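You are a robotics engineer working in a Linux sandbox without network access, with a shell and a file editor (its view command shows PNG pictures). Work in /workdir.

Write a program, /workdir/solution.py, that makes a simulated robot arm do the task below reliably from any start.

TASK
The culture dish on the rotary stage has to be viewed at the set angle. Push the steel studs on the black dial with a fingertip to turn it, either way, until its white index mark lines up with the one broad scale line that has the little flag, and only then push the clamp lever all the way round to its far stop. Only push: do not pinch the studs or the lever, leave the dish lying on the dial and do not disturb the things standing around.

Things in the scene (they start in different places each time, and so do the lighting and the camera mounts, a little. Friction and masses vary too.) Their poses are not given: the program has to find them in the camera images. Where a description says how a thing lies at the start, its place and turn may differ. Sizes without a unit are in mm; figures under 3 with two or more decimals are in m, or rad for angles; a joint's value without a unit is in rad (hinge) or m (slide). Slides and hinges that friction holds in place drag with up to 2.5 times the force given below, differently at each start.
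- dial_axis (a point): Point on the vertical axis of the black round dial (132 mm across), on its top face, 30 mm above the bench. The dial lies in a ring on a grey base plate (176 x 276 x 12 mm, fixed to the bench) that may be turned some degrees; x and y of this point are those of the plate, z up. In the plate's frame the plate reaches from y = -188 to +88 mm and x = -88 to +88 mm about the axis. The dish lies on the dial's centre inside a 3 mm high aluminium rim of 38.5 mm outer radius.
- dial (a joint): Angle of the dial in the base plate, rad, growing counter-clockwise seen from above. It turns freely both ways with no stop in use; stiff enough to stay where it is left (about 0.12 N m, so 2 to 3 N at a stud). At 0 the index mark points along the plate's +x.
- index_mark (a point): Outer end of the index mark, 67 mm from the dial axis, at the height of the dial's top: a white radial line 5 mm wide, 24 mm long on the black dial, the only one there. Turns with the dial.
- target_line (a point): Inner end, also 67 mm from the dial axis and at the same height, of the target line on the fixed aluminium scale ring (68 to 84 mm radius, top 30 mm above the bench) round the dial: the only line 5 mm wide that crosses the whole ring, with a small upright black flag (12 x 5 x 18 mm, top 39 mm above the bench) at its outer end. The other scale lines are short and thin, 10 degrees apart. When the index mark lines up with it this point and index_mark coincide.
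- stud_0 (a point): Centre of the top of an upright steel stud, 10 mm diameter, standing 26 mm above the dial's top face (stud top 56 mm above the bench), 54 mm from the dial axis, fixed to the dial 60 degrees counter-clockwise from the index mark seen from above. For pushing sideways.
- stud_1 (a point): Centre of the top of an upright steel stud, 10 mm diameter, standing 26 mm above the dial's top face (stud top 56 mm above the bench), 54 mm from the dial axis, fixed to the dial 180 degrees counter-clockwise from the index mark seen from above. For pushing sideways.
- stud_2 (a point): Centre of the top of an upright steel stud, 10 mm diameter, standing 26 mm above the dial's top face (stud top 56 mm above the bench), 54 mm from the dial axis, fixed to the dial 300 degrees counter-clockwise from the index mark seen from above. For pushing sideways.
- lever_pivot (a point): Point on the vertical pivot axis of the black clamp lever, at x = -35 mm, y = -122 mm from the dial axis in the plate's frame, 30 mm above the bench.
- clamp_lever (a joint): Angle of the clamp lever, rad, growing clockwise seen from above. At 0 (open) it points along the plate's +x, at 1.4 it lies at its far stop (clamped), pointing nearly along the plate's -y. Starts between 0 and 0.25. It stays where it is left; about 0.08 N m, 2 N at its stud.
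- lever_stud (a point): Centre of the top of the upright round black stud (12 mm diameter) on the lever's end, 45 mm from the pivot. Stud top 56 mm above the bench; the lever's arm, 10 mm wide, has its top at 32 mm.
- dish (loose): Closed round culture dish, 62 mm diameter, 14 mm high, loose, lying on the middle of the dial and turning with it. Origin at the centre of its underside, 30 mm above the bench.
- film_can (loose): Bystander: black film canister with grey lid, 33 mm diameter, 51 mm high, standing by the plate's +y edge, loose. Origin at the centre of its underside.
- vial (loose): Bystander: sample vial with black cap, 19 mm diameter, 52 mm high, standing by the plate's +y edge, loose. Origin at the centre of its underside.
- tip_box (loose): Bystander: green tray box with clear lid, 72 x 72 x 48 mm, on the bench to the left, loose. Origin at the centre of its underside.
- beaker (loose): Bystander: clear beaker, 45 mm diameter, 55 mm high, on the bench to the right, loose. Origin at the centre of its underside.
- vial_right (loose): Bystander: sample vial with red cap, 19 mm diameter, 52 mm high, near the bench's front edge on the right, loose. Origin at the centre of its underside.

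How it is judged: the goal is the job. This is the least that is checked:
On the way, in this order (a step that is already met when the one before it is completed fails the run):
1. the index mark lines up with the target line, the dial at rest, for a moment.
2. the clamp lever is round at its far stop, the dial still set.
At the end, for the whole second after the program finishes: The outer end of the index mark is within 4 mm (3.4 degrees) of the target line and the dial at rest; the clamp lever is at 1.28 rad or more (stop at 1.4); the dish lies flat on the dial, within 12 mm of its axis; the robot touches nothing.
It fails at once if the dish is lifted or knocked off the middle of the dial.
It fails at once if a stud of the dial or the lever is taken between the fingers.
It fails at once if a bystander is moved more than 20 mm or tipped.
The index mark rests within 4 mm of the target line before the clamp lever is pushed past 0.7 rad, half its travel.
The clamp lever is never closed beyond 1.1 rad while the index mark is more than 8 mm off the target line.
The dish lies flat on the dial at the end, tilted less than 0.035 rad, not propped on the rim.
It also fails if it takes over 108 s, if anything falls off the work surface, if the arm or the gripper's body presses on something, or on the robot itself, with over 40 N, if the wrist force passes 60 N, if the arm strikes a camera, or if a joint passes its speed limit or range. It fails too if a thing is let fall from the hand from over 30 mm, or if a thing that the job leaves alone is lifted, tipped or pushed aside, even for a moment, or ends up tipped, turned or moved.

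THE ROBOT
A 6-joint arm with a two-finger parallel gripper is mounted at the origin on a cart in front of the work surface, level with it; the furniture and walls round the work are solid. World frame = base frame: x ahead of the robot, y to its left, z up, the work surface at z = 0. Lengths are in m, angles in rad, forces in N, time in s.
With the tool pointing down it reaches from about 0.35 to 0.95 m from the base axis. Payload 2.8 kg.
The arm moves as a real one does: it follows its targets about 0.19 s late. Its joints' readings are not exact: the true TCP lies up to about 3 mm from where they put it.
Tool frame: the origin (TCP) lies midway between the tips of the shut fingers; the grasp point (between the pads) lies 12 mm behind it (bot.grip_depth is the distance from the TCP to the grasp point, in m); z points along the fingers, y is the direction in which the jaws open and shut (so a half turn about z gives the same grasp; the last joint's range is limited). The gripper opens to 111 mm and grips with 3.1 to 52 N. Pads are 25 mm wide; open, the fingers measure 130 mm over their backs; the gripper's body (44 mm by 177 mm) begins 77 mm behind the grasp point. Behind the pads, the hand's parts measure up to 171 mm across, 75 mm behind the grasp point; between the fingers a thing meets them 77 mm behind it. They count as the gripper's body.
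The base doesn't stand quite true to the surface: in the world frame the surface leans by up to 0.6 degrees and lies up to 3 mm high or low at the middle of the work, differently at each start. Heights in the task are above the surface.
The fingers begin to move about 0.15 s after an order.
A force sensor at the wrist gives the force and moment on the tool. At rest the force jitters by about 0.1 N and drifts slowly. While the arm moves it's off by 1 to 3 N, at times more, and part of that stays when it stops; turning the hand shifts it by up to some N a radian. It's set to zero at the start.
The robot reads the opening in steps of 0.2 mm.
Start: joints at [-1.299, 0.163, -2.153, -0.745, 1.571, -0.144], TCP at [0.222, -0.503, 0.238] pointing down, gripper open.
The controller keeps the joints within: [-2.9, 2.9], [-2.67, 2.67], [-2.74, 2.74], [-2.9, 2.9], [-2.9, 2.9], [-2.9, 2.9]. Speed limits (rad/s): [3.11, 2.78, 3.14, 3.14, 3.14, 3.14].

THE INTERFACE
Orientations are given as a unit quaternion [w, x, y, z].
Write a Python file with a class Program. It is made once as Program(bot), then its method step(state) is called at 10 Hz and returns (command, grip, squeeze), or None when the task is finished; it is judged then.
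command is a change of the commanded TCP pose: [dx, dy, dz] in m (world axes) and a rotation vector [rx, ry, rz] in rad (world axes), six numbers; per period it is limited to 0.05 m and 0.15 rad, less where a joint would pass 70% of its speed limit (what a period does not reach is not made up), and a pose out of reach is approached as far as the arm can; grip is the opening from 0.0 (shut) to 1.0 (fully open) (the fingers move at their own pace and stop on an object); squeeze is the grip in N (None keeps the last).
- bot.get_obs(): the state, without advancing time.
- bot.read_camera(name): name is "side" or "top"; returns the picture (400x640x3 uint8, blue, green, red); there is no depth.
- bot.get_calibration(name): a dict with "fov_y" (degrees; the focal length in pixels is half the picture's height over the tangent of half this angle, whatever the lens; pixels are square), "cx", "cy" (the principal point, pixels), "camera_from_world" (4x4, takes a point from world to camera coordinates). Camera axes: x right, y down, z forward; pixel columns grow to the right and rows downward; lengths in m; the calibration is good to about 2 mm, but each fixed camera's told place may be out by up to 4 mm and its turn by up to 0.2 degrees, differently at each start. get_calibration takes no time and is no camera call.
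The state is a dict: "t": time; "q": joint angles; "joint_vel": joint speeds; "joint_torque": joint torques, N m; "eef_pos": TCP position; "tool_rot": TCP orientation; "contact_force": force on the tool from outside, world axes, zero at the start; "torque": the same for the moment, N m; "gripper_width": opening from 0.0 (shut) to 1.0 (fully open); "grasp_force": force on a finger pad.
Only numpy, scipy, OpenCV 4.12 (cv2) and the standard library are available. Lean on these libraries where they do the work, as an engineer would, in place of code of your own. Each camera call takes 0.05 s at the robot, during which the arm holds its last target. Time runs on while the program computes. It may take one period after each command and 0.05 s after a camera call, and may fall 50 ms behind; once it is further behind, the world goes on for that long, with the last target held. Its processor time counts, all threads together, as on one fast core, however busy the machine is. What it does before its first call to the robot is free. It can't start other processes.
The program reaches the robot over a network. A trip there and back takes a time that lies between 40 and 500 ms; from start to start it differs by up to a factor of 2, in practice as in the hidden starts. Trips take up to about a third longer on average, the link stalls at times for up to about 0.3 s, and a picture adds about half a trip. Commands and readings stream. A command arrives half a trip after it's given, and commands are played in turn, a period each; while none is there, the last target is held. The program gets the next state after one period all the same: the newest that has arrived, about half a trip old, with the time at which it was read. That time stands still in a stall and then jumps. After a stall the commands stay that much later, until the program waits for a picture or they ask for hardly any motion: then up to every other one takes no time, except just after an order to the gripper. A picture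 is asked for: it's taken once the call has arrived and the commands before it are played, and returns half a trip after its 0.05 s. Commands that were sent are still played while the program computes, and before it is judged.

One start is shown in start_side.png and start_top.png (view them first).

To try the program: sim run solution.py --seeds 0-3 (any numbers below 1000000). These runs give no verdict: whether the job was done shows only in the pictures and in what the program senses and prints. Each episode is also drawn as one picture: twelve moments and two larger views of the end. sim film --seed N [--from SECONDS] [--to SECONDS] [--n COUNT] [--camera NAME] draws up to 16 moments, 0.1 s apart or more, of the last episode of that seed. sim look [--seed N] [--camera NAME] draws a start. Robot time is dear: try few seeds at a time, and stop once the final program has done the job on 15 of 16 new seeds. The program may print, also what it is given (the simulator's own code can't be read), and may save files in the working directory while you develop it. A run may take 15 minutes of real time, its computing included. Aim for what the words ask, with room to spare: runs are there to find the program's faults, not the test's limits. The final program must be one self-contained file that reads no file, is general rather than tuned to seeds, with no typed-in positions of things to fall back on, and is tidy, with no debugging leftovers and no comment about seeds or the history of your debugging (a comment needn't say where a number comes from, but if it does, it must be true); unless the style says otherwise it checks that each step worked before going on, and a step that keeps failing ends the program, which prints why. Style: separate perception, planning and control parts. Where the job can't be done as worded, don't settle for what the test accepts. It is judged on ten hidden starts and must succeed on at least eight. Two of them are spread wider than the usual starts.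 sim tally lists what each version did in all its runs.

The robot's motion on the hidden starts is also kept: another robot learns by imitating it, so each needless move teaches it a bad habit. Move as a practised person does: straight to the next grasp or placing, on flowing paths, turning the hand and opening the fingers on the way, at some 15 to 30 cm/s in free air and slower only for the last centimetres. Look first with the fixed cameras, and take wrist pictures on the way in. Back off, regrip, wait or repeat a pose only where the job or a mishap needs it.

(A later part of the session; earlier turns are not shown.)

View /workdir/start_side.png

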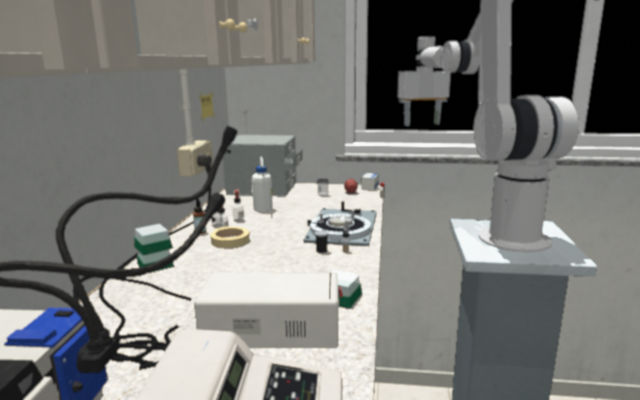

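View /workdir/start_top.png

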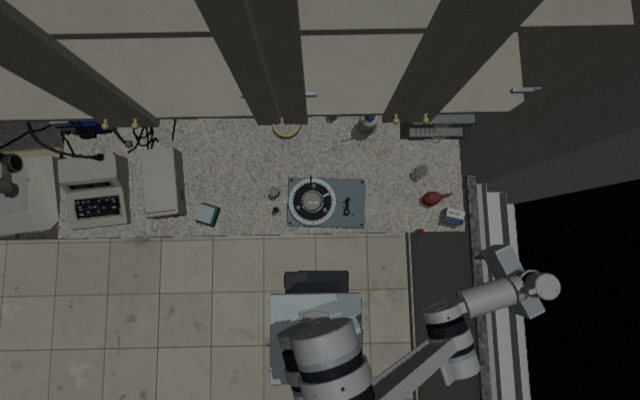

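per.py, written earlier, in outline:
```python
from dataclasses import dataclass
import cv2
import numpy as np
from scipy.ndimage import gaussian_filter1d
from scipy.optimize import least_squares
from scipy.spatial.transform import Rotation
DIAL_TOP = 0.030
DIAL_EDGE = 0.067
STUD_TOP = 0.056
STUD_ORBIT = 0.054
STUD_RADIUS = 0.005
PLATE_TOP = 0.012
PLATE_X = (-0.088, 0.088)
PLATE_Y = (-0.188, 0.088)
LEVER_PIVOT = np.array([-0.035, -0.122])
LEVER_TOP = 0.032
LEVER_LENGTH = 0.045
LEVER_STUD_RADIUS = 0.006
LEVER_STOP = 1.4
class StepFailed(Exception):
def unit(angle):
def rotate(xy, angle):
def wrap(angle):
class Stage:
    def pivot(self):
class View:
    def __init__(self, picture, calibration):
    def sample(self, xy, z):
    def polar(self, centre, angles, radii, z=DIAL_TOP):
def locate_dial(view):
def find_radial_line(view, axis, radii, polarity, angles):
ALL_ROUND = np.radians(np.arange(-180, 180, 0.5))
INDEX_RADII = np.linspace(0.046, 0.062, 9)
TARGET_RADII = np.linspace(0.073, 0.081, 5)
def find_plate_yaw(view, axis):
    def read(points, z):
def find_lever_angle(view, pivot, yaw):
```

```bash
cd /workdir; sed -i '/print(index_contrast/d' per.py; cat per.py > exp.py; cat >> exp.py <<'E'
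import pickle
def rot(p): return Rotation.from_euler('z',p[3])*Rotation.from_euler('y',-p[4])*Rotation.from_euler('x',np.pi)
class Program:
    def __init__(s,bot):
        s.bot=bot;s.log=[];s.pics=[];s.g=s.run()
    def step(s,st):
        s.st=st
        r=next(s.g,None); s.log.append((st,s.p.copy()))
        if r is None: pickle.dump((s.log,s.pics,s.cal,s.stage),open('/workdir/data/exp.pkl','wb'))
        return r
    def to(s,p):
        p=np.array(p,float);R=rot(p);c=np.r_[p[:3]-s.p[:3],(R*s.R.inv()).as_rotvec()];s.p=p;s.R=R
        return c,0.0,20
    def path(s,f,T):
        n=int(T*10)
        for i in range(1,n+1): yield s.to(f((1-np.cos(np.pi*i/n))/2))
    def line(s,p,T):
        a=s.p.copy();p=np.array(p);yield from s.path(lambda u:a+(p-a)*u,T)
    def hold(s,n):
        for i in range(n): yield s.to(s.p)
    def pic(s):
        yield from s.hold(3)
        s.pics.append((s.st['t'],s.bot.read_camera('top'),s.bot.read_camera('side')))
    def run(s):
        b=s.bot;s.cal=b.get_calibration('top'),b.get_calibration('side')
        st=s.stage=find_stage(View(b.read_camera('top'),s.cal[0]))
        s.R=Rotation.from_quat(np.roll(s.st['tool_rot'],-1));m=s.R.as_matrix()
        s.p=np.r_[s.st['eef_pos'],np.arctan2(m[1,0],m[0,0]),0]
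        turn=wrap(st.target-st.index);d=np.sign(turn);a0=st.index
        f=lambda a,z=.043,l=0:np.r_[st.axis-.054*unit(a)+d*.0145*unit(a+np.pi/2),z,a,l]
        yield from s.line(f(a0-d*.26,.09),3)
        yield from s.line(f(a0-d*.26),1)
        yield from s.pic()
        yield from s.path(lambda u:f(a0-d*.26+u*(turn+d*.26-d*.15)),3.5)
        yield from s.pic()
        a=a0+turn-d*.15
        yield from s.line(f(a,l=-.2),.8)
        yield from s.pic()
        yield from s.line(f(a+d*.15,l=-.2),.8)
        yield from s.pic()
        yield from s.line(f(a+d*.05,.08),.8)
        g=lambda l,z=.043:np.r_[st.pivot+.045*unit(st.yaw-l)+.0155*unit(st.yaw-l+np.pi/2),z,st.yaw-l,0]
        yield from s.line(g(st.lever-.28,.08),1.5)
        yield from s.line(g(st.lever-.28),1)
        yield from s.pic()
        yield from s.path(lambda u:g(st.lever-.28+u*(1.2-st.lever+.28)),2)
        yield from s.pic()
        F0=s.st['contact_force'];l=1.2
        while l<1.7 and np.linalg.norm(s.st['contact_force']-F0)<12:
            l+=.008;yield s.to(g(l))
        yield from s.pic()
        yield from s.line(g(l-.2),.6)
        yield from s.line(g(l-.2,.1),.8)
        yield from s.pic()
E
sim run exp.py --seeds 0
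cat > showexp.py <<'E'
import pickle,cv2,numpy as np,sys
sys.path.insert(0,'.')
import per
class U(pickle.Unpickler):
    def find_class(s,m,n): return per.Stage if n=='Stage' else super().find_class(m,n)
log,pics,cal,st=U(open('data/exp.pkl','rb')).load()
np.set_printoptions(precision=1,suppress=True,linewidth=200)
for s,p in log: print('%.2f'%s['t'],p[:3]*1e3,'%.2f'%p[3],s['eef_pos']*1e3,s['contact_force'],'q6 %.2f w %.3f gf %.1f'%(s['q'][5],s['gripper_width'],s['grasp_force']))
r=[np.hstack([cv2.resize(t[140:260,250:390],None,fx=3,fy=3,interpolation=2),cv2.resize(s[150:270,260:400],None,fx=3,fy=3,interpolation=2)]) for _,t,s in pics]
cv2.imwrite('v.png',np.hstack([np.vstack(r[:4]),np.vstack(r[4:8])]))
E
python showexp.py
```

View /workdir/v.png

```text
seed 0: ran (30.49 s)
  peaks (forces smoothed over 0.04 s; joint_speed as a share of its limit): {'wrist_N': 20.82, 'joint_speed': 0.28}
seed 0 drawn, picture: /workdir/pics/film_15_0.png
1 run
0.00 [ 222.8 -501.5  237.5] -1.15 [ 222.  -502.7  237.9] [0. 0. 0.] q6 -0.14 w 1.000 gf 0.0
0.30 [ 225.3 -497.7  236.3] -1.12 [ 222.  -502.7  237.9] [-0.1  0.  -0.1] q6 -0.14 w 1.000 gf 0.0
0.40 [ 229.4 -491.6  234.2] -1.09 [ 222.  -502.7  237.8] [0.1 0.1 0.1] q6 -0.14 w 1.000 gf 0.0
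0.50 [ 235.1 -483.   231.5] -1.03 [ 222.  -502.7  237.8] [ 0.  -0.1  0. ] q6 -0.14 w 0.998 gf 0.0
0.60 [ 242.3 -472.2  228. ] -0.97 [ 222.1 -502.5  237.7] [-0.7 -0.6 -0.1] q6 -0.15 w 0.924 gf 0.0
0.70 [ 250.9 -459.2  223.7] -0.89 [ 223.9 -499.2  236. ] [-1.4 -0.3 -0. ] q6 -0.17 w 0.817 gf 0.0
0.80 [ 260.8 -444.2  218.9] -0.79 [ 228.2 -492.8  234.2] [-1.   0.2 -0.6] q6 -0.20 w 0.707 gf 0.0
0.90 [ 272.  -427.4  213.4] -0.69 [ 234.  -484.6  232. ] [-1.  -0.9 -0.4] q6 -0.23 w 0.596 gf 0.0
0.99 [ 284.3 -408.8  207.4] -0.58 [ 240.1 -475.7  229.3] [-0.4  0.4 -0.6] q6 -0.27 w 0.494 gf 0.0
1.10 [ 297.6 -388.9  200.9] -0.45 [ 248.7 -462.9  225.1] [-0.3 -0.3 -0.4] q6 -0.33 w 0.374 gf 0.0
1.20 [ 311.6 -367.6  194. ] -0.32 [ 258.2 -448.8  220.5] [ 1.   1.3 -0.7] q6 -0.39 w 0.263 gf 0.0
1.30 [ 326.4 -345.4  186.8] -0.18 [ 269.  -432.7  215.3] [-2.5 -0.6 -0.4] q6 -0.46 w 0.151 gf 0.0
1.39 [ 341.7 -322.3  179.3] -0.04 [ 279.9 -416.5  210.1] [-0.5  1.4 -0.6] q6 -0.52 w 0.050 gf 0.0
1.49 [ 357.3 -298.8  171.7] 0.10 [ 292.9 -397.2  203.9] [0.3 1.  0.4] q6 -0.60 w 0.006 gf 0.0
1.60 [ 373.1 -275.   163.9] 0.25 [ 307.9 -375.1  197.6] [-0.4  1.5  0.6] q6 -0.69 w 0.004 gf 0.0
1.70 [ 388.9 -251.2  156.2] 0.40 [ 322.9 -353.9  193.2] [-0.6 -0.  -0.1] q6 -0.78 w 0.004 gf 0.0
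1.80 [ 404.5 -227.6  148.6] 0.54 [ 338.3 -331.7  187.1] [-2.1  0.9 -0.5] q6 -0.86 w 0.004 gf 0.0
1.90 [ 419.8 -204.6  141.1] 0.69 [ 353.9 -308.5  179.4] [ 0.3 -0.8  0.1] q6 -0.95 w 0.004 gf 0.0
2.00 [ 434.5 -182.3  133.9] 0.82 [ 369.7 -285.   171.6] [-0.4 -0.7  0.5] q6 -1.03 w 0.004 gf 0.0
2.10 [ 448.6 -161.1  127. ] 0.95 [ 385.6 -261.3  163.9] [-1.2 -0.2  1.7] q6 -1.12 w 0.004 gf 0.0
2.18 [ 461.9 -141.1  120.5] 1.08 [ 398.7 -241.7  157.5] [-2.6  0.  -1. ] q6 -1.19 w 0.004 gf 0.0
2.30 [ 474.2 -122.6  114.5] 1.19 [ 416.6 -214.6  148.6] [-0.6  1.4  1.6] q6 -1.29 w 0.004 gf 0.0
2.39 [ 485.4 -105.7  109. ] 1.30 [ 428.5 -192.9  140.6] [-1.3 -1.9 -1. ] q6 -1.36 w 0.004 gf 0.0
2.50 [495.3 -90.7 104.1] 1.39 [ 441.2 -168.   131.1] [-1.8 -0.6 -1. ] q6 -1.44 w 0.004 gf 0.0
2.59 [503.9 -77.7  99.9] 1.47 [ 453.5 -149.5  125.1] [-2.2 -1.1  0.2] q6 -1.51 w 0.004 gf 0.0
2.70 [511.1 -66.9  96.4] 1.54 [ 467.1 -129.1  118.5] [-0.7  0.8 -1.6] q6 -1.59 w 0.004 gf 0.0
2.80 [516.8 -58.4  93.6] 1.59 [ 478.4 -111.9  112.9] [ 0.9 -0.6 -2.1] q6 -1.65 w 0.004 gf 0.0
2.90 [520.9 -52.2  91.6] 1.63 [488.6 -96.4 107.8] [ 0.3 -1.8  0.6] q6 -1.71 w 0.004 gf 0.0
3.00 [523.3 -48.5  90.4] 1.65 [497.5 -82.9 103.4] [-1.6 -3.1  0.7] q6 -1.76 w 0.004 gf 0.0
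3.10 [524.2 -47.2  90. ] 1.66 [505.  -71.4  99.7] [0.7 0.8 0.6] q6 -1.81 w 0.004 gf 0.0
3.20 [524.2 -47.2  88.8] 1.66 [511.  -62.2  96.7] [-0.9 -1.5 -0.2] q6 -1.84 w 0.004 gf 0.0
3.29 [524.2 -47.2  85.5] 1.66 [515.7 -55.8  94.7] [-0.2 -0.9 -0.4] q6 -1.87 w 0.004 gf 0.0
3.39 [524.2 -47.2  80.3] 1.66 [520.  -51.4  93. ] [-0.9 -1.1  0.4] q6 -1.88 w 0.004 gf 0.0
3.50 [524.2 -47.2  73.8] 1.66 [522.4 -48.9  91.3] [-0.2 -0.2 -0.5] q6 -1.89 w 0.004 gf 0.0
3.60 [524.2 -47.2  66.5] 1.66 [523.5 -48.2  89.9] [-1.  -0.6 -0.6] q6 -1.90 w 0.004 gf 0.0
3.70 [524.2 -47.2  59.2] 1.66 [524.2 -48.1  87.3] [-0.6 -1.1  0.3] q6 -1.90 w 0.004 gf 0.0
3.80 [524.2 -47.2  52.7] 1.66 [524.6 -48.1  82.6] [-0.  -1.3  0.6] q6 -1.90 w 0.004 gf 0.0
3.90 [524.2 -47.2  47.5] 1.66 [524.7 -47.9  76. ] [-0.1 -1.3 -0.9] q6 -1.90 w 0.004 gf 0.0
3.99 [524.2 -47.2  44.2] 1.66 [524.6 -47.8  69.3] [-0.6  0.2  0.7] q6 -1.90 w 0.004 gf 0.0
4.09 [524.2 -47.2  43. ] 1.66 [524.5 -47.7  62. ] [-0.2 -1.2  0.2] q6 -1.90 w 0.004 gf 0.0
4.20 [524.2 -47.2  43. ] 1.66 [524.1 -47.6  54.6] [ 0.2 -1.4  0.6] q6 -1.90 w 0.004 gf 0.0
4.30 [524.2 -47.2  43. ] 1.66 [523.7 -47.4  49.1] [-0.1 -1.1  0.1] q6 -1.90 w 0.004 gf 0.0
4.40 [524.2 -47.2  43. ] 1.66 [523.4 -47.4  45.3] [-1.2 -0.6 -0.2] q6 -1.90 w 0.004 gf 0.0
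4.50 [524.  -47.3  43. ] 1.65 [523.3 -47.3  43.7] [-0.2 -0.8 -0.2] q6 -1.90 w 0.004 gf 0.0
5.12 [523.5 -47.5  43. ] 1.65 [524.4 -47.6  43.5] [-1.2 -0.9 -0.2] q6 -1.90 w 0.004 gf 0.0
5.22 [522.7 -47.8  43. ] 1.63 [524.3 -47.6  43.4] [-0.6 -0.8 -0. ] q6 -1.90 w 0.004 gf 0.0
5.33 [521.5 -48.1  43. ] 1.61 [524.3 -47.6  43.4] [-0.5 -0.9  0.1] q6 -1.90 w 0.004 gf 0.0
5.42 [520.1 -48.6  43. ] 1.58 [524.3 -47.6  43.4] [-0.7 -1.  -0. ] q6 -1.90 w 0.004 gf 0.0
5.53 [518.3 -49.   43. ] 1.55 [524.7 -47.7  43.8] [-0.6 -1.3  0.4] q6 -1.89 w 0.004 gf 0.0
5.62 [516.2 -49.5  43. ] 1.51 [525.1 -47.8  44.2] [-0.9 -0.5  0.2] q6 -1.88 w 0.004 gf 0.0
5.72 [513.8 -49.9  43. ] 1.47 [524.9 -47.7  44.5] [ 0.5 -1.7  0.7] q6 -1.86 w 0.004 gf 0.0
5.83 [511.2 -50.3  43. ] 1.42 [522.2 -47.1  43.6] [-0.2 -1.4  0.1] q6 -1.83 w 0.004 gf 0.0
5.92 [508.2 -50.5  43. ] 1.37 [519.5 -46.4  42.8] [ 0.3 -0.7  1.1] q6 -1.80 w 0.004 gf 0.0
6.03 [505.1 -50.6  43. ] 1.31 [517.3 -46.8  42.5] [-0.3 -0.2  0.7] q6 -1.77 w 0.004 gf 0.0
6.12 [501.8 -50.5  43. ] 1.25 [515.1 -47.2  42.1] [-0.6 -0.4 -0.1] q6 -1.73 w 0.004 gf 0.0
6.22 [498.3 -50.2  43. ] 1.19 [512.1 -47.6  41.7] [-1.1 -2.   0.1] q6 -1.68 w 0.004 gf 0.0
6.32 [494.7 -49.7  43. ] 1.12 [509.3 -47.8  41.3] [-1.4 -1.5  0.7] q6 -1.64 w 0.004 gf 0.0
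6.42 [491.  -48.8  43. ] 1.06 [505.9 -47.9  40.9] [ 2.4 -1.2 -1.7] q6 -1.58 w 0.004 gf 2.5
6.53 [487.3 -47.8  43. ] 0.99 [503.1 -48.1  41. ] [ 2.2 -4.1 -0.3] q6 -1.52 w 0.004 gf 2.0
6.62 [483.7 -46.4  43. ] 0.92 [499.8 -48.1  40.9] [ 2.1 -4.5  1.8] q6 -1.46 w 0.004 gf 2.2
6.72 [480.2 -44.8  43. ] 0.85 [496.2 -47.8  41. ] [ 2.7 -6.4  0.4] q6 -1.40 w 0.004 gf 2.2
6.83 [476.8 -43.   43. ] 0.78 [492.5 -47.1  41. ] [ 2.7 -6.4 -0. ] q6 -1.33 w 0.004 gf 2.2
6.92 [473.5 -40.9  43. ] 0.71 [488.8 -46.2  41. ] [ 0.1 -5.6  1.5] q6 -1.27 w 0.004 gf 2.2
7.03 [470.5 -38.7  43. ] 0.64 [485.2 -45.1  41.1] [ 1.9 -5.   0.5] q6 -1.20 w 0.004 gf 2.0
7.12 [467.7 -36.4  43. ] 0.58 [481.7 -44.2  41.1] [ 3.1 -0.2  0.9] q6 -1.13 w 0.004 gf 1.6
7.22 [465.2 -33.9  43. ] 0.52 [478.5 -43.3  41.2] [ 3.5  0.1 -0.5] q6 -1.06 w 0.004 gf 1.7
7.32 [462.9 -31.5  43. ] 0.46 [475.3 -42.5  41.4] [ 4.3 -0.6 -0.1] q6 -0.99 w 0.004 gf 1.6
7.41 [460.9 -29.1  43. ] 0.40 [472.4 -41.7  41.5] [ 3.2 -0.7 -0.1] q6 -0.93 w 0.004 gf 1.7
7.53 [459.2 -26.7  43. ] 0.35 [469.  -39.3  41.6] [ 3.3 -1.5 -2. ] q6 -0.85 w 0.004 gf 1.7
7.62 [457.7 -24.5  43. ] 0.30 [466.4 -37.2  41.6] [ 2.  -3.  -3.3] q6 -0.79 w 0.004 gf 1.7
7.71 [456.4 -22.4  43. ] 0.26 [464.1 -35.   41.7] [ 0.9 -2.6 -3.5] q6 -0.73 w 0.004 gf 1.8
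7.82 [455.4 -20.5  43. ] 0.22 [461.8 -32.4  41.9] [ 0.4 -3.6 -3.5] q6 -0.66 w 0.004 gf 1.9
7.92 [454.6 -18.9  43. ] 0.18 [459.9 -30.1  42. ] [-0.9 -2.8 -2.1] q6 -0.60 w 0.004 gf 1.9
8.03 [453.9 -17.5  43. ] 0.16 [458.2 -27.7  42.2] [-1.3 -4.6 -3.7] q6 -0.54 w 0.004 gf 1.9
8.12 [453.5 -16.4  43. ] 0.14 [457.  -25.5  42.4] [-2.2 -4.6 -2.3] q6 -0.50 w 0.004 gf 1.9
8.22 [453.1 -15.6  43. ] 0.12 [456.  -23.6  42.6] [-2.1 -4.3 -2. ] q6 -0.45 w 0.004 gf 1.9
8.31 [453.  -15.1  43. ] 0.11 [455.3 -22.1  42.7] [-2.  -4.9 -2.6] q6 -0.42 w 0.004 gf 1.9
8.43 [452.9 -14.9  43. ] 0.11 [454.5 -20.4  42.8] [-1.5 -4.6 -2.6] q6 -0.38 w 0.004 gf 1.8
8.53 [452.9 -14.9  43. ] 0.11 [453.9 -19.   43. ] [-1.6 -3.6 -3.4] q6 -0.36 w 0.004 gf 1.8
8.62 [452.9 -14.9  43. ] 0.11 [453.3 -17.3  43. ] [-1.4 -5.2 -3.6] q6 -0.34 w 0.004 gf 1.8
8.72 [452.9 -14.9  43. ] 0.11 [453.  -16.2  43. ] [-1.  -4.  -2.7] q6 -0.33 w 0.004 gf 1.8
8.82 [452.9 -14.9  43. ] 0.11 [452.8 -15.6  43. ] [-1.7 -3.8 -3.6] q6 -0.32 w 0.004 gf 1.7
9.45 [452.9 -14.9  43. ] 0.11 [452.8 -15.3  43.1] [-1.9 -3.7 -2.2] q6 -0.32 w 0.004 gf 1.6
9.56 [452.9 -14.9  43. ] 0.11 [452.8 -15.2  43.1] [-1.8 -3.5 -2. ] q6 -0.32 w 0.004 gf 1.6
9.66 [452.9 -14.9  43. ] 0.11 [453.2 -15.3  43.8] [-0.7 -2.2 -0.8] q6 -0.32 w 0.004 gf 0.5
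9.76 [452.9 -14.9  43. ] 0.11 [451.1 -15.1  43.3] [ 2.5 -3.6  1.7] q6 -0.32 w 0.004 gf 1.8
9.84 [452.9 -14.9  43. ] 0.11 [450.1 -14.8  42.7] [ 0.2 -3.1  3.6] q6 -0.31 w 0.004 gf 1.6
9.95 [452.9 -14.9  43. ] 0.11 [449.9 -14.9  42.5] [-2.6 -3.1  2.1] q6 -0.31 w 0.004 gf 1.5
10.06 [452.9 -14.9  43. ] 0.11 [449.7 -14.9  42.5] [-2.5 -2.5 -1.2] q6 -0.30 w 0.004 gf 1.5
10.16 [452.9 -14.9  43. ] 0.11 [450.2 -14.9  43.1] [-2.2 -2.1 -1.7] q6 -0.30 w 0.004 gf 1.3
10.25 [452.9 -14.9  43. ] 0.11 [450.5 -14.8  43.4] [-2.9 -2.7 -1. ] q6 -0.29 w 0.004 gf 1.2
10.34 [452.9 -14.9  43. ] 0.11 [450.7 -14.8  43.7] [-1.8 -3.2 -1.8] q6 -0.29 w 0.004 gf 1.2
10.46 [452.8 -14.6  43. ] 0.10 [450.8 -14.8  43.8] [-2.4 -2.6 -0. ] q6 -0.28 w 0.004 gf 1.2
11.08 [452.5 -13.8  43. ] 0.09 [452.9 -15.2  43.5] [-0.6 -0.3 -0.1] q6 -0.28 w 0.004 gf 0.0
11.18 [452.1 -12.5  43. ] 0.06 [452.9 -15.2  43.5] [-0.9 -0.2 -0.1] q6 -0.28 w 0.004 gf 0.0
11.28 [451.7 -10.9  43. ] 0.03 [452.9 -15.2  43.5] [-0.9 -0.3 -0.1] q6 -0.28 w 0.004 gf 0.0
11.38 [451.2  -9.4  43. ] 0.00 [452.8 -15.1  43.4] [-1.1 -0.4 -0.1] q6 -0.27 w 0.004 gf 0.0
11.48 [450.8  -8.1  43. ] -0.02 [452.6 -14.9  43.3] [-0.8 -0.2 -1. ] q6 -0.26 w 0.004 gf 0.0
11.58 [450.5  -7.2  43. ] -0.04 [452.4 -14.2  43.6] [-3.4 -4.  -2.1] q6 -0.24 w 0.004 gf 1.9
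11.68 [450.4  -6.9  43. ] -0.04 [452.8 -12.7  44. ] [-3.3 -5.  -0.5] q6 -0.21 w 0.004 gf 1.9
11.78 [450.4  -6.9  43. ] -0.04 [453.1 -11.3  44.3] [-3.  -4.9 -1.1] q6 -0.19 w 0.004 gf 1.9
11.88 [450.4  -6.9  43. ] -0.04 [453.3 -10.2  44.5] [-4.1 -4.7 -1.6] q6 -0.16 w 0.004 gf 1.9
11.98 [450.4  -6.9  43. ] -0.04 [453.4  -8.9  44.7] [-2.2 -4.3 -0.7] q6 -0.15 w 0.004 gf 1.9
12.08 [450.5  -7.1  44.4] -0.04 [453.   -7.8  44.6] [ 2.4 -3.6  0.1] q6 -0.14 w 0.004 gf 1.7
12.69 [450.7  -7.7  48.4] -0.03 [450.9  -7.2  43.9] [ 2.1 -3.5  1.3] q6 -0.13 w 0.004 gf 1.7
12.79 [450.9  -8.6  54.4] -0.01 [450.8  -7.2  43.8] [ 2.4 -3.2  1.4] q6 -0.13 w 0.004 gf 1.7
12.89 [451.2  -9.6  61.5] 0.01 [450.1  -7.1  43.5] [ 2.1 -3.8  1.4] q6 -0.13 w 0.004 gf 1.7
13.00 [451.5 -10.6  68.6] 0.03 [448.2  -6.7  43.6] [ 0.9 -4.2 -2.8] q6 -0.14 w 0.004 gf 1.6
13.10 [451.7 -11.5  74.6] 0.04 [448.3  -6.4  47.1] [-0.1 -2.8 -3.8] q6 -0.15 w 0.004 gf 1.7
13.20 [451.9 -12.1  78.6] 0.05 [448.6  -6.   52.6] [-0.9 -3.7 -2.6] q6 -0.17 w 0.004 gf 1.7
13.30 [451.9 -12.3  80. ] 0.06 [449.2  -5.4  59.1] [ 0.5 -0.3 -1. ] q6 -0.19 w 0.004 gf 0.0
13.39 [452.3 -13.2  80. ] 0.06 [449.7  -5.9  65.1] [ 0.1 -0.3 -0.3] q6 -0.21 w 0.004 gf 0.0
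13.50 [453.5 -16.   80. ] 0.05 [449.9  -6.7  71.3] [-1.2  0.4 -0.3] q6 -0.23 w 0.004 gf 0.0
13.60 [455.5 -20.5  80. ] 0.04 [449.9  -7.4  75.3] [-0.8  0.  -0.9] q6 -0.25 w 0.004 gf 0.0
13.69 [458.1 -26.4  80. ] 0.02 [450.6  -8.7  77.9] [-0.6  0.4  0. ] q6 -0.25 w 0.004 gf 0.0
13.80 [461.2 -33.6  80. ] -0.00 [451.8 -11.3  79.5] [-1.  -0.8  0.7] q6 -0.26 w 0.004 gf 0.0
13.90 [464.8 -41.8  80. ] -0.02 [452.  -14.6  79.8] [-1.3 -0.3  0.3] q6 -0.26 w 0.004 gf 0.0
13.98 [468.6 -50.5  80. ] -0.05 [452.  -18.   79.8] [-2.1  0.3  0.9] q6 -0.26 w 0.004 gf 0.0
14.10 [472.4 -59.5  80. ] -0.07 [457.1 -25.3  82. ] [-1.1  0.7  1.8] q6 -0.25 w 0.004 gf 0.0
14.20 [476.2 -68.2  80. ] -0.10 [461.1 -32.5  82.7] [-0.8  0.4 -0.1] q6 -0.25 w 0.004 gf 0.0
14.30 [479.8 -76.3  80. ] -0.12 [465.1 -40.6  83.2] [-0.5  0.7  0.3] q6 -0.24 w 0.004 gf 0.0
14.39 [482.9 -83.6  80. ] -0.14 [468.4 -48.3  82.8] [-0.3 -0.6  0.1] q6 -0.23 w 0.004 gf 0.0
14.49 [485.5 -89.5  80. ] -0.16 [471.8 -56.9  81.8] [-0.6  0.6  0.3] q6 -0.22 w 0.004 gf 0.0
14.60 [487.5 -94.   80. ] -0.17 [475.6 -66.2  81. ] [-0.7  0.5 -0. ] q6 -0.21 w 0.004 gf 0.0
14.70 [488.7 -96.8  80. ] -0.18 [479.  -74.4  80.7] [-0.5  0.1 -0.8] q6 -0.20 w 0.004 gf 0.0
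14.80 [489.1 -97.7  80. ] -0.18 [482.2 -81.7  80.7] [-0.7 -0.2  0.7] q6 -0.20 w 0.004 gf 0.0
14.90 [489.1 -97.7  79.1] -0.18 [484.8 -87.8  80.7] [-1.3 -0.6 -0.7] q6 -0.19 w 0.004 gf 0.0
14.99 [489.1 -97.7  76.5] -0.18 [486.7 -92.2  80.6] [-1.  -0.1 -0.1] q6 -0.18 w 0.004 gf 0.0
15.08 [489.1 -97.7  72.4] -0.18 [488.  -95.3  80.6] [-1.1  0.5  0.1] q6 -0.18 w 0.004 gf 0.0
15.20 [489.1 -97.7  67.2] -0.18 [488.9 -97.2  80.5] [-0.7 -0.4  0.1] q6 -0.18 w 0.004 gf 0.0
15.30 [489.1 -97.7  61.5] -0.18 [488.7 -97.5  79.2] [-0.7 -0.2 -0. ] q6 -0.18 w 0.004 gf 0.0
15.40 [489.1 -97.7  55.8] -0.18 [487.6 -97.2  75.9] [-0.6 -0.3  0.2] q6 -0.18 w 0.004 gf 0.0
15.50 [489.1 -97.7  50.6] -0.18 [488.5 -97.6  72.9] [-0.4 -0.5  0.7] q6 -0.18 w 0.004 gf 0.0
15.59 [489.1 -97.7  46.5] -0.18 [488.8 -97.7  68.6] [-0.1 -0.8  0.3] q6 -0.18 w 0.004 gf 0.0
15.68 [489.1 -97.7  43.9] -0.18 [488.9 -97.8  63.7] [ 0.5 -0.1 -0.4] q6 -0.18 w 0.004 gf 0.0
15.79 [489.1 -97.7  43. ] -0.18 [488.8 -97.8  57.5] [ 0.4  0.3 -0.3] q6 -0.18 w 0.004 gf 0.0
15.90 [489.1 -97.7  43. ] -0.18 [488.5 -97.7  51.9] [-0.2  0.2 -0.3] q6 -0.18 w 0.004 gf 0.0
16.00 [489.1 -97.7  43. ] -0.18 [488.2 -97.6  47.5] [-1.   0.2  0.3] q6 -0.18 w 0.004 gf 0.0
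16.10 [489.1 -97.7  43. ] -0.18 [488.8 -97.8  45. ] [0.  0.1 0. ] q6 -0.18 w 0.004 gf 0.0
16.19 [489.1 -98.1  43. ] -0.19 [489.  -97.9  44. ] [-0.1 -0.  -0.3] q6 -0.18 w 0.004 gf 0.0
16.82 [489.3 -99.1  43. ] -0.21 [489.2 -98.1  43.6] [-0.4  0.1 -0.1] q6 -0.18 w 0.004 gf 0.0
16.93 [ 489.4 -100.9   43. ] -0.25 [489.1 -98.1  43.3] [-0.3 -0.1 -0.1] q6 -0.18 w 0.004 gf 0.0
17.02 [ 489.6 -103.4   43. ] -0.30 [489.1 -98.1  43.3] [-0.4 -0.   0.1] q6 -0.18 w 0.004 gf 0.0
17.12 [ 489.6 -106.4   43. ] -0.36 [489.  -98.3  43.3] [-0.6  0.3  1. ] q6 -0.17 w 0.004 gf 0.0
17.22 [ 489.3 -110.    43. ] -0.44 [489.4 -99.4  43.6] [-0.5 -0.1 -0.6] q6 -0.15 w 0.004 gf 0.0
17.32 [ 488.7 -114.    43. ] -0.52 [ 490.1 -101.5   44. ] [-1.2  0.4 -0.3] q6 -0.12 w 0.004 gf 0.0
17.43 [ 487.7 -118.2   43. ] -0.62 [ 490.6 -103.8   44.4] [-1.2  0.4 -1.2] q6 -0.07 w 0.004 gf 0.0
17.52 [ 486.2 -122.5   43. ] -0.71 [ 491.  -106.8   44.8] [-0.4  1.6 -1.8] q6 -0.02 w 0.004 gf 0.0
17.61 [ 484.3 -126.8   43. ] -0.81 [ 491.1 -109.7   45.2] [-0.1  1.5 -0.8] q6 0.03 w 0.004 gf 0.0
17.73 [ 481.9 -130.8   43. ] -0.91 [ 490.8 -114.2   45.4] [-1.8  0.3 -0.3] q6 0.12 w 0.004 gf 0.0
17.82 [ 479.2 -134.6   43. ] -1.00 [ 490.  -117.8   45.5] [ 1.4  2.7 -0.1] q6 0.19 w 0.004 gf 1.6
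17.92 [ 476.4 -137.8   43. ] -1.10 [ 489.1 -122.    45.5] [ 2.6  4.1 -0.5] q6 0.28 w 0.004 gf 1.6
18.02 [ 473.5 -140.6   43. ] -1.18 [ 487.8 -126.8   45.5] [-1.   3.4 -1. ] q6 0.37 w 0.004 gf 1.3
18.12 [ 470.7 -142.9   43. ] -1.26 [ 486.7 -130.9   45.5] [ 0.4  3.8 -0.6] q6 0.45 w 0.004 gf 1.2
18.21 [ 468.2 -144.6   43. ] -1.32 [ 485.3 -134.9   45.4] [0.1 2.1 0.5] q6 0.53 w 0.004 gf 1.4
18.32 [ 466.1 -145.9   43. ] -1.37 [ 482.5 -139.1   45.4] [4.1 1.5 2.7] q6 0.63 w 0.004 gf 1.8
18.43 [ 464.6 -146.8   43. ] -1.41 [ 480.  -142.3   45.5] [ 4.  -0.   1.8] q6 0.71 w 0.004 gf 2.2
18.52 [ 463.6 -147.3   43. ] -1.43 [ 477.6 -144.8   45.5] [ 5.5 -2.5  0.1] q6 0.77 w 0.004 gf 2.5
18.62 [ 463.3 -147.5   43. ] -1.44 [ 474.8 -147.3   45.5] [ 5.  -1.1  0.1] q6 0.84 w 0.004 gf 2.5
18.73 [ 463.3 -147.5   43. ] -1.44 [ 472.6 -148.8   45.4] [ 5.6 -2.5  1.5] q6 0.89 w 0.004 gf 2.5
18.82 [ 463.3 -147.5   43. ] -1.44 [ 470.9 -149.9   45.3] [ 5.4 -1.5  1.7] q6 0.92 w 0.004 gf 2.5
18.92 [ 463.3 -147.5   43. ] -1.44 [ 469.9 -150.5   45.3] [ 6.4 -3.6  1.6] q6 0.95 w 0.004 gf 2.5
19.02 [ 462.9 -147.7   43. ] -1.45 [ 469.2 -150.9   45.3] [ 5.8 -4.4  1.3] q6 0.96 w 0.004 gf 2.6
19.65 [ 462.6 -147.8   43. ] -1.46 [ 468.9 -151.2   45.3] [ 5.9 -4.   1.4] q6 0.97 w 0.004 gf 2.6
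19.75 [ 462.2 -148.    43. ] -1.46 [ 468.9 -151.2   45.3] [ 5.9 -4.1  1.3] q6 0.97 w 0.004 gf 2.6
19.85 [ 461.9 -148.1   43. ] -1.47 [ 468.8 -151.1   45.3] [ 5.3 -3.5  1. ] q6 0.97 w 0.004 gf 2.5
19.95 [ 461.5 -148.3   43. ] -1.48 [ 468.4 -151.    45.1] [ 5.2 -3.5  2.2] q6 0.98 w 0.004 gf 2.4
20.05 [ 461.2 -148.5   43. ] -1.49 [ 468.1 -150.9   45. ] [ 4.8 -2.8  1.5] q6 0.98 w 0.004 gf 2.3
20.15 [ 460.8 -148.6   43. ] -1.50 [ 467.6 -151.3   45. ] [ 4.9 -2.4  2. ] q6 0.99 w 0.004 gf 2.2
20.25 [ 460.5 -148.8   43. ] -1.50 [ 467.1 -151.5   45. ] [ 5.2 -3.5  1.9] q6 1.00 w 0.004 gf 2.5
20.35 [ 460.1 -148.9   43. ] -1.51 [ 466.8 -151.7   45. ] [ 5.3 -3.8  1.8] q6 1.00 w 0.004 gf 2.5
20.45 [ 459.8 -149.    43. ] -1.52 [ 466.4 -151.9   45. ] [ 5.5 -4.   1.8] q6 1.01 w 0.004 gf 2.5
20.55 [ 459.4 -149.2   43. ] -1.53 [ 466.1 -152.1   45. ] [ 5.8 -4.7  1.5] q6 1.02 w 0.004 gf 2.6
20.65 [ 459.1 -149.3   43. ] -1.54 [ 465.6 -152.2   44.9] [ 5.5 -3.6  1.7] q6 1.03 w 0.004 gf 2.4
20.75 [ 458.7 -149.5   43. ] -1.54 [ 465.3 -152.3   45. ] [ 5.2 -4.   1.6] q6 1.03 w 0.004 gf 2.5
20.85 [ 458.4 -149.6   43. ] -1.55 [ 465.  -152.5   45. ] [ 5.4 -4.6  2.2] q6 1.04 w 0.004 gf 2.5
20.94 [ 458.  -149.7   43. ] -1.56 [ 464.7 -152.7   45. ] [ 5.1 -5.1  1.4] q6 1.05 w 0.004 gf 2.6
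21.05 [ 457.6 -149.8   43. ] -1.57 [ 464.2 -152.7   44.9] [ 4.9 -4.1  2.1] q6 1.06 w 0.004 gf 2.5
21.15 [ 457.3 -150.    43. ] -1.58 [ 463.9 -152.9   44.9] [ 5.6 -4.1  1.8] q6 1.06 w 0.004 gf 2.5
21.24 [ 456.9 -150.1   43. ] -1.58 [ 463.6 -153.1   44.9] [ 5.7 -4.8  1.9] q6 1.07 w 0.004 gf 2.6
21.35 [ 456.6 -150.2   43. ] -1.59 [ 463.1 -153.2   44.9] [ 5.2 -4.6  2.2] q6 1.08 w 0.004 gf 2.6
21.44 [ 456.2 -150.3   43. ] -1.60 [ 462.9 -153.4   45. ] [ 5.1 -4.6  2. ] q6 1.08 w 0.004 gf 2.6
21.54 [ 455.8 -150.4   43. ] -1.61 [ 462.5 -153.5   44.9] [ 4.9 -4.4  1.9] q6 1.09 w 0.004 gf 2.6
21.64 [ 455.5 -150.5   43. ] -1.62 [ 462.1 -153.6   44.9] [ 5.4 -3.4  0.9] q6 1.10 w 0.004 gf 2.4
21.75 [ 455.1 -150.6   43. ] -1.62 [ 461.7 -153.7   44.9] [ 5.3 -4.   1.3] q6 1.11 w 0.004 gf 2.6
21.85 [ 454.7 -150.8   43. ] -1.63 [ 461.3 -154.    44.9] [ 5.8 -4.7  2.3] q6 1.11 w 0.004 gf 2.6
21.95 [ 454.4 -150.9   43. ] -1.64 [ 461.  -154.1   44.9] [ 5.3 -4.9  1.8] q6 1.12 w 0.004 gf 2.6
22.04 [ 454. -151.   43.] -1.65 [ 460.6 -154.2   44.9] [ 4.9 -4.8  2. ] q6 1.13 w 0.004 gf 2.6
22.15 [ 453.6 -151.    43. ] -1.66 [ 460.2 -154.3   44.9] [ 4.8 -4.5  1.4] q6 1.14 w 0.004 gf 2.5
22.25 [ 453.3 -151.1   43. ] -1.66 [ 459.8 -154.5   44.9] [ 4.6 -5.3  1.5] q6 1.14 w 0.004 gf 2.6
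22.33 [ 452.9 -151.2   43. ] -1.67 [ 459.5 -154.5   44.9] [ 5.2 -4.2  1.7] q6 1.15 w 0.004 gf 2.4
22.45 [ 452.5 -151.3   43. ] -1.68 [ 459.  -154.6   44.8] [ 5.  -4.7  1.5] q6 1.16 w 0.004 gf 2.6
22.54 [ 452.2 -151.4   43. ] -1.69 [ 458.7 -154.7   44.8] [ 5.1 -4.1  0.9] q6 1.17 w 0.004 gf 2.4
22.65 [ 451.8 -151.5   43. ] -1.70 [ 458.3 -154.8   44.8] [ 4.5 -5.5  1.5] q6 1.17 w 0.004 gf 2.6
22.75 [ 451.4 -151.5   43. ] -1.70 [ 457.9 -154.9   44.8] [ 4.9 -5.3  1.3] q6 1.18 w 0.004 gf 2.6
22.85 [ 451.  -151.6   43. ] -1.71 [ 457.5 -155.    44.8] [ 5.3 -5.   1.2] q6 1.19 w 0.004 gf 2.6
22.95 [ 450.7 -151.7   43. ] -1.72 [ 457.2 -155.1   44.8] [ 4.4 -5.1  1.4] q6 1.20 w 0.004 gf 2.6
23.05 [ 450.3 -151.8   43. ] -1.73 [ 456.8 -155.2   44.8] [ 4.2 -5.9  1.8] q6 1.20 w 0.004 gf 2.6
23.15 [ 449.9 -151.8   43. ] -1.74 [ 456.3 -155.2   44.8] [ 4.7 -5.5  1.2] q6 1.21 w 0.004 gf 2.6
23.25 [ 449.5 -151.9   43. ] -1.74 [ 456.  -155.3   44.8] [ 4.5 -5.6  1.4] q6 1.22 w 0.004 gf 2.6
23.34 [ 449.2 -151.9   43. ] -1.75 [ 455.7 -155.4   44.8] [ 4.8 -5.3  1.2] q6 1.23 w 0.004 gf 2.6
23.45 [ 448.8 -152.    43. ] -1.76 [ 455.2 -155.5   44.8] [ 4.2 -5.5  1.3] q6 1.23 w 0.004 gf 2.6
23.55 [ 448.4 -152.1   43. ] -1.77 [ 454.8 -155.5   44.7] [ 4.8 -5.3  1.3] q6 1.24 w 0.004 gf 2.5
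23.64 [ 448.  -152.1   43. ] -1.78 [ 454.5 -155.6   44.8] [ 4.  -5.1  0.5] q6 1.25 w 0.004 gf 2.4
23.74 [ 447.6 -152.2   43. ] -1.78 [ 454.1 -155.7   44.8] [ 4.2 -5.5  0.8] q6 1.26 w 0.004 gf 2.4
23.81 [ 447.3 -152.2   43. ] -1.79 [ 453.8 -155.7   44.8] [ 4.7 -5.8  0.8] q6 1.26 w 0.004 gf 2.6
23.94 [ 446.9 -152.2   43. ] -1.80 [ 453.3 -155.8   44.8] [ 5.2 -6.   0.9] q6 1.27 w 0.004 gf 2.6
24.05 [ 446.5 -152.3   43. ] -1.81 [ 453.  -155.9   44.8] [ 4.2 -5.6  0.2] q6 1.28 w 0.004 gf 2.6
24.06 [ 446.1 -152.3   43. ] -1.82 [ 452.9 -155.9   44.8] [ 4.2 -5.9  0. ] q6 1.28 w 0.004 gf 2.6
24.06 [ 445.8 -152.3   43. ] -1.82 [ 452.9 -155.9   44.8] [ 4.2 -5.9  0. ] q6 1.28 w 0.004 gf 2.6
24.34 [ 445.4 -152.4   43. ] -1.83 [ 451.9 -156.1   44.8] [ 4.2 -6.6  1.1] q6 1.30 w 0.004 gf 2.6
24.45 [ 445.  -152.4   43. ] -1.84 [ 451.7 -156.2   44.8] [ 4.  -5.7  0.8] q6 1.30 w 0.004 gf 2.5
24.55 [ 444.6 -152.4   43. ] -1.85 [ 451.4 -156.1   44.7] [ 4.1 -5.   1.7] q6 1.31 w 0.004 gf 2.4
24.65 [ 444.2 -152.4   43. ] -1.86 [ 451.1 -156.1   44.7] [ 3.5 -5.1  0.8] q6 1.31 w 0.004 gf 2.4
24.75 [ 443.9 -152.4   43. ] -1.86 [ 450.8 -156.2   44.8] [ 3.3 -6.   0.3] q6 1.32 w 0.004 gf 2.5
24.84 [ 443.5 -152.5   43. ] -1.87 [ 450.4 -156.2   44.8] [ 4.4 -5.1  0.2] q6 1.33 w 0.004 gf 2.4
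24.95 [ 443.1 -152.5   43. ] -1.88 [ 450.  -156.3   44.8] [ 3.8 -5.4  0. ] q6 1.33 w 0.004 gf 2.4
25.05 [ 442.7 -152.5   43. ] -1.89 [ 449.7 -156.3   44.8] [ 4.2 -5.3 -0.1] q6 1.34 w 0.004 gf 2.4
25.15 [ 442.3 -152.5   43. ] -1.90 [ 449.3 -156.3   44.8] [ 3.8 -6.6  0. ] q6 1.35 w 0.004 gf 2.6
25.25 [ 441.9 -152.5   43. ] -1.90 [ 448.9 -156.3   44.8] [ 4.2 -7.   0.1] q6 1.36 w 0.004 gf 2.5
25.35 [ 441.6 -152.5   43. ] -1.91 [ 448.5 -156.4   44.8] [ 3.  -6.4  0.1] q6 1.36 w 0.004 gf 2.5
25.45 [ 441.2 -152.5   43. ] -1.92 [ 448.1 -156.4   44.8] [ 3.8 -6.2  0.1] q6 1.37 w 0.004 gf 2.5
25.55 [ 440.8 -152.5   43. ] -1.93 [ 447.7 -156.4   44.8] [ 3.7 -6.7  0. ] q6 1.38 w 0.004 gf 2.5
25.65 [ 440.4 -152.5   43. ] -1.94 [ 447.3 -156.4   44.8] [ 3.7 -6.3  0.2] q6 1.39 w 0.004 gf 2.5
25.75 [ 440.  -152.4   43. ] -1.94 [ 447.  -156.4   44.8] [ 3.3 -6.2  0.9] q6 1.39 w 0.004 gf 2.5
25.85 [ 440.  -152.4   43. ] -1.94 [ 446.6 -156.4   44.9] [ 4.7 -6.4 -0.1] q6 1.40 w 0.004 gf 3.1
25.94 [ 440.  -152.4   43. ] -1.94 [ 446.5 -156.5   45. ] [ 6.8 -6.2 -2.2] q6 1.41 w 0.004 gf 3.9
26.04 [ 440.  -152.4   43. ] -1.94 [ 446.3 -156.5   45.1] [ 8.8 -6.5 -3.8] q6 1.42 w 0.004 gf 4.9
26.15 [ 440.7 -152.4   43. ] -1.93 [ 446.2 -156.5   45.2] [11.7 -6.6 -6.6] q6 1.42 w 0.004 gf 6.0
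26.85 [ 442.4 -152.3   43. ] -1.89 [ 445.9 -156.6   45.4] [ 15.6  -6.4 -11.2] q6 1.44 w 0.004 gf 8.0
26.92 [ 444.8 -152.2   43. ] -1.84 [ 445.9 -156.6   45.4] [ 15.9  -6.6 -11.3] q6 1.44 w 0.004 gf 8.0
26.92 [ 447.2 -152.    43. ] -1.79 [ 445.9 -156.6   45.4] [ 15.9  -6.6 -11.3] q6 1.44 w 0.004 gf 8.0
27.15 [ 448.9 -151.9   43. ] -1.76 [ 445.9 -156.6   45.4] [ 16.7  -5.1 -11.4] q6 1.43 w 0.004 gf 8.0
27.25 [ 449.5 -151.9   43. ] -1.74 [ 445.9 -156.5   45.4] [ 17.3  -2.8 -12.4] q6 1.41 w 0.004 gf 7.9
27.35 [ 449.5 -151.9   45.2] -1.74 [ 446.  -156.4   45.4] [ 17.3  -1.3 -12.6] q6 1.39 w 0.004 gf 7.8
27.45 [ 449.5 -151.9   51.3] -1.74 [ 446.2 -156.4   45.1] [11.1  2.8 -5.7] q6 1.36 w 0.004 gf 4.6
27.55 [ 449.5 -151.9   60.6] -1.74 [ 446.9 -157.    44.6] [ 0.6  0.5 -0.4] q6 1.32 w 0.004 gf 0.1
27.65 [ 449.5 -151.9   71.5] -1.74 [ 447.7 -157.4   44.2] [-0.2 -0.6  0.3] q6 1.28 w 0.004 gf 0.0
27.75 [ 449.5 -151.9   82.4] -1.74 [ 447.9 -155.9   43.1] [-0.1 -0.3  0.6] q6 1.26 w 0.004 gf 0.0
27.84 [ 449.5 -151.9   91.7] -1.74 [ 447.4 -153.9   42.8] [ 1.8 -1.9 -1.9] q6 1.26 w 0.004 gf 1.3
27.95 [ 449.5 -151.9   97.8] -1.74 [ 447.9 -152.8   48.3] [-0.2 -0.8 -0.3] q6 1.25 w 0.004 gf 0.0
28.05 [ 449.5 -151.9  100. ] -1.74 [ 449.4 -152.9   58.3] [0.3 0.  1. ] q6 1.25 w 0.004 gf 0.0
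28.15 [ 449.5 -151.9  100. ] -1.74 [ 450.1 -153.1   69.4] [ 1.3  0.3 -1.9] q6 1.25 w 0.004 gf 0.0
28.25 [ 449.5 -151.9  100. ] -1.74 [ 449.9 -153.    80.1] [-0.6 -0.5 -0.9] q6 1.25 w 0.004 gf 0.0
28.33 [ 449.5 -151.9  100. ] -1.74 [ 449.9 -153.    88.3] [-0.1  1.   0.4] q6 1.25 w 0.004 gf 0.0
28.42 [ 449.5 -151.9  100. ] -1.74 [ 450.3 -153.3   95.2] [-1.1 -0.3  1.2] q6 1.25 w 0.004 gf 0.0
```

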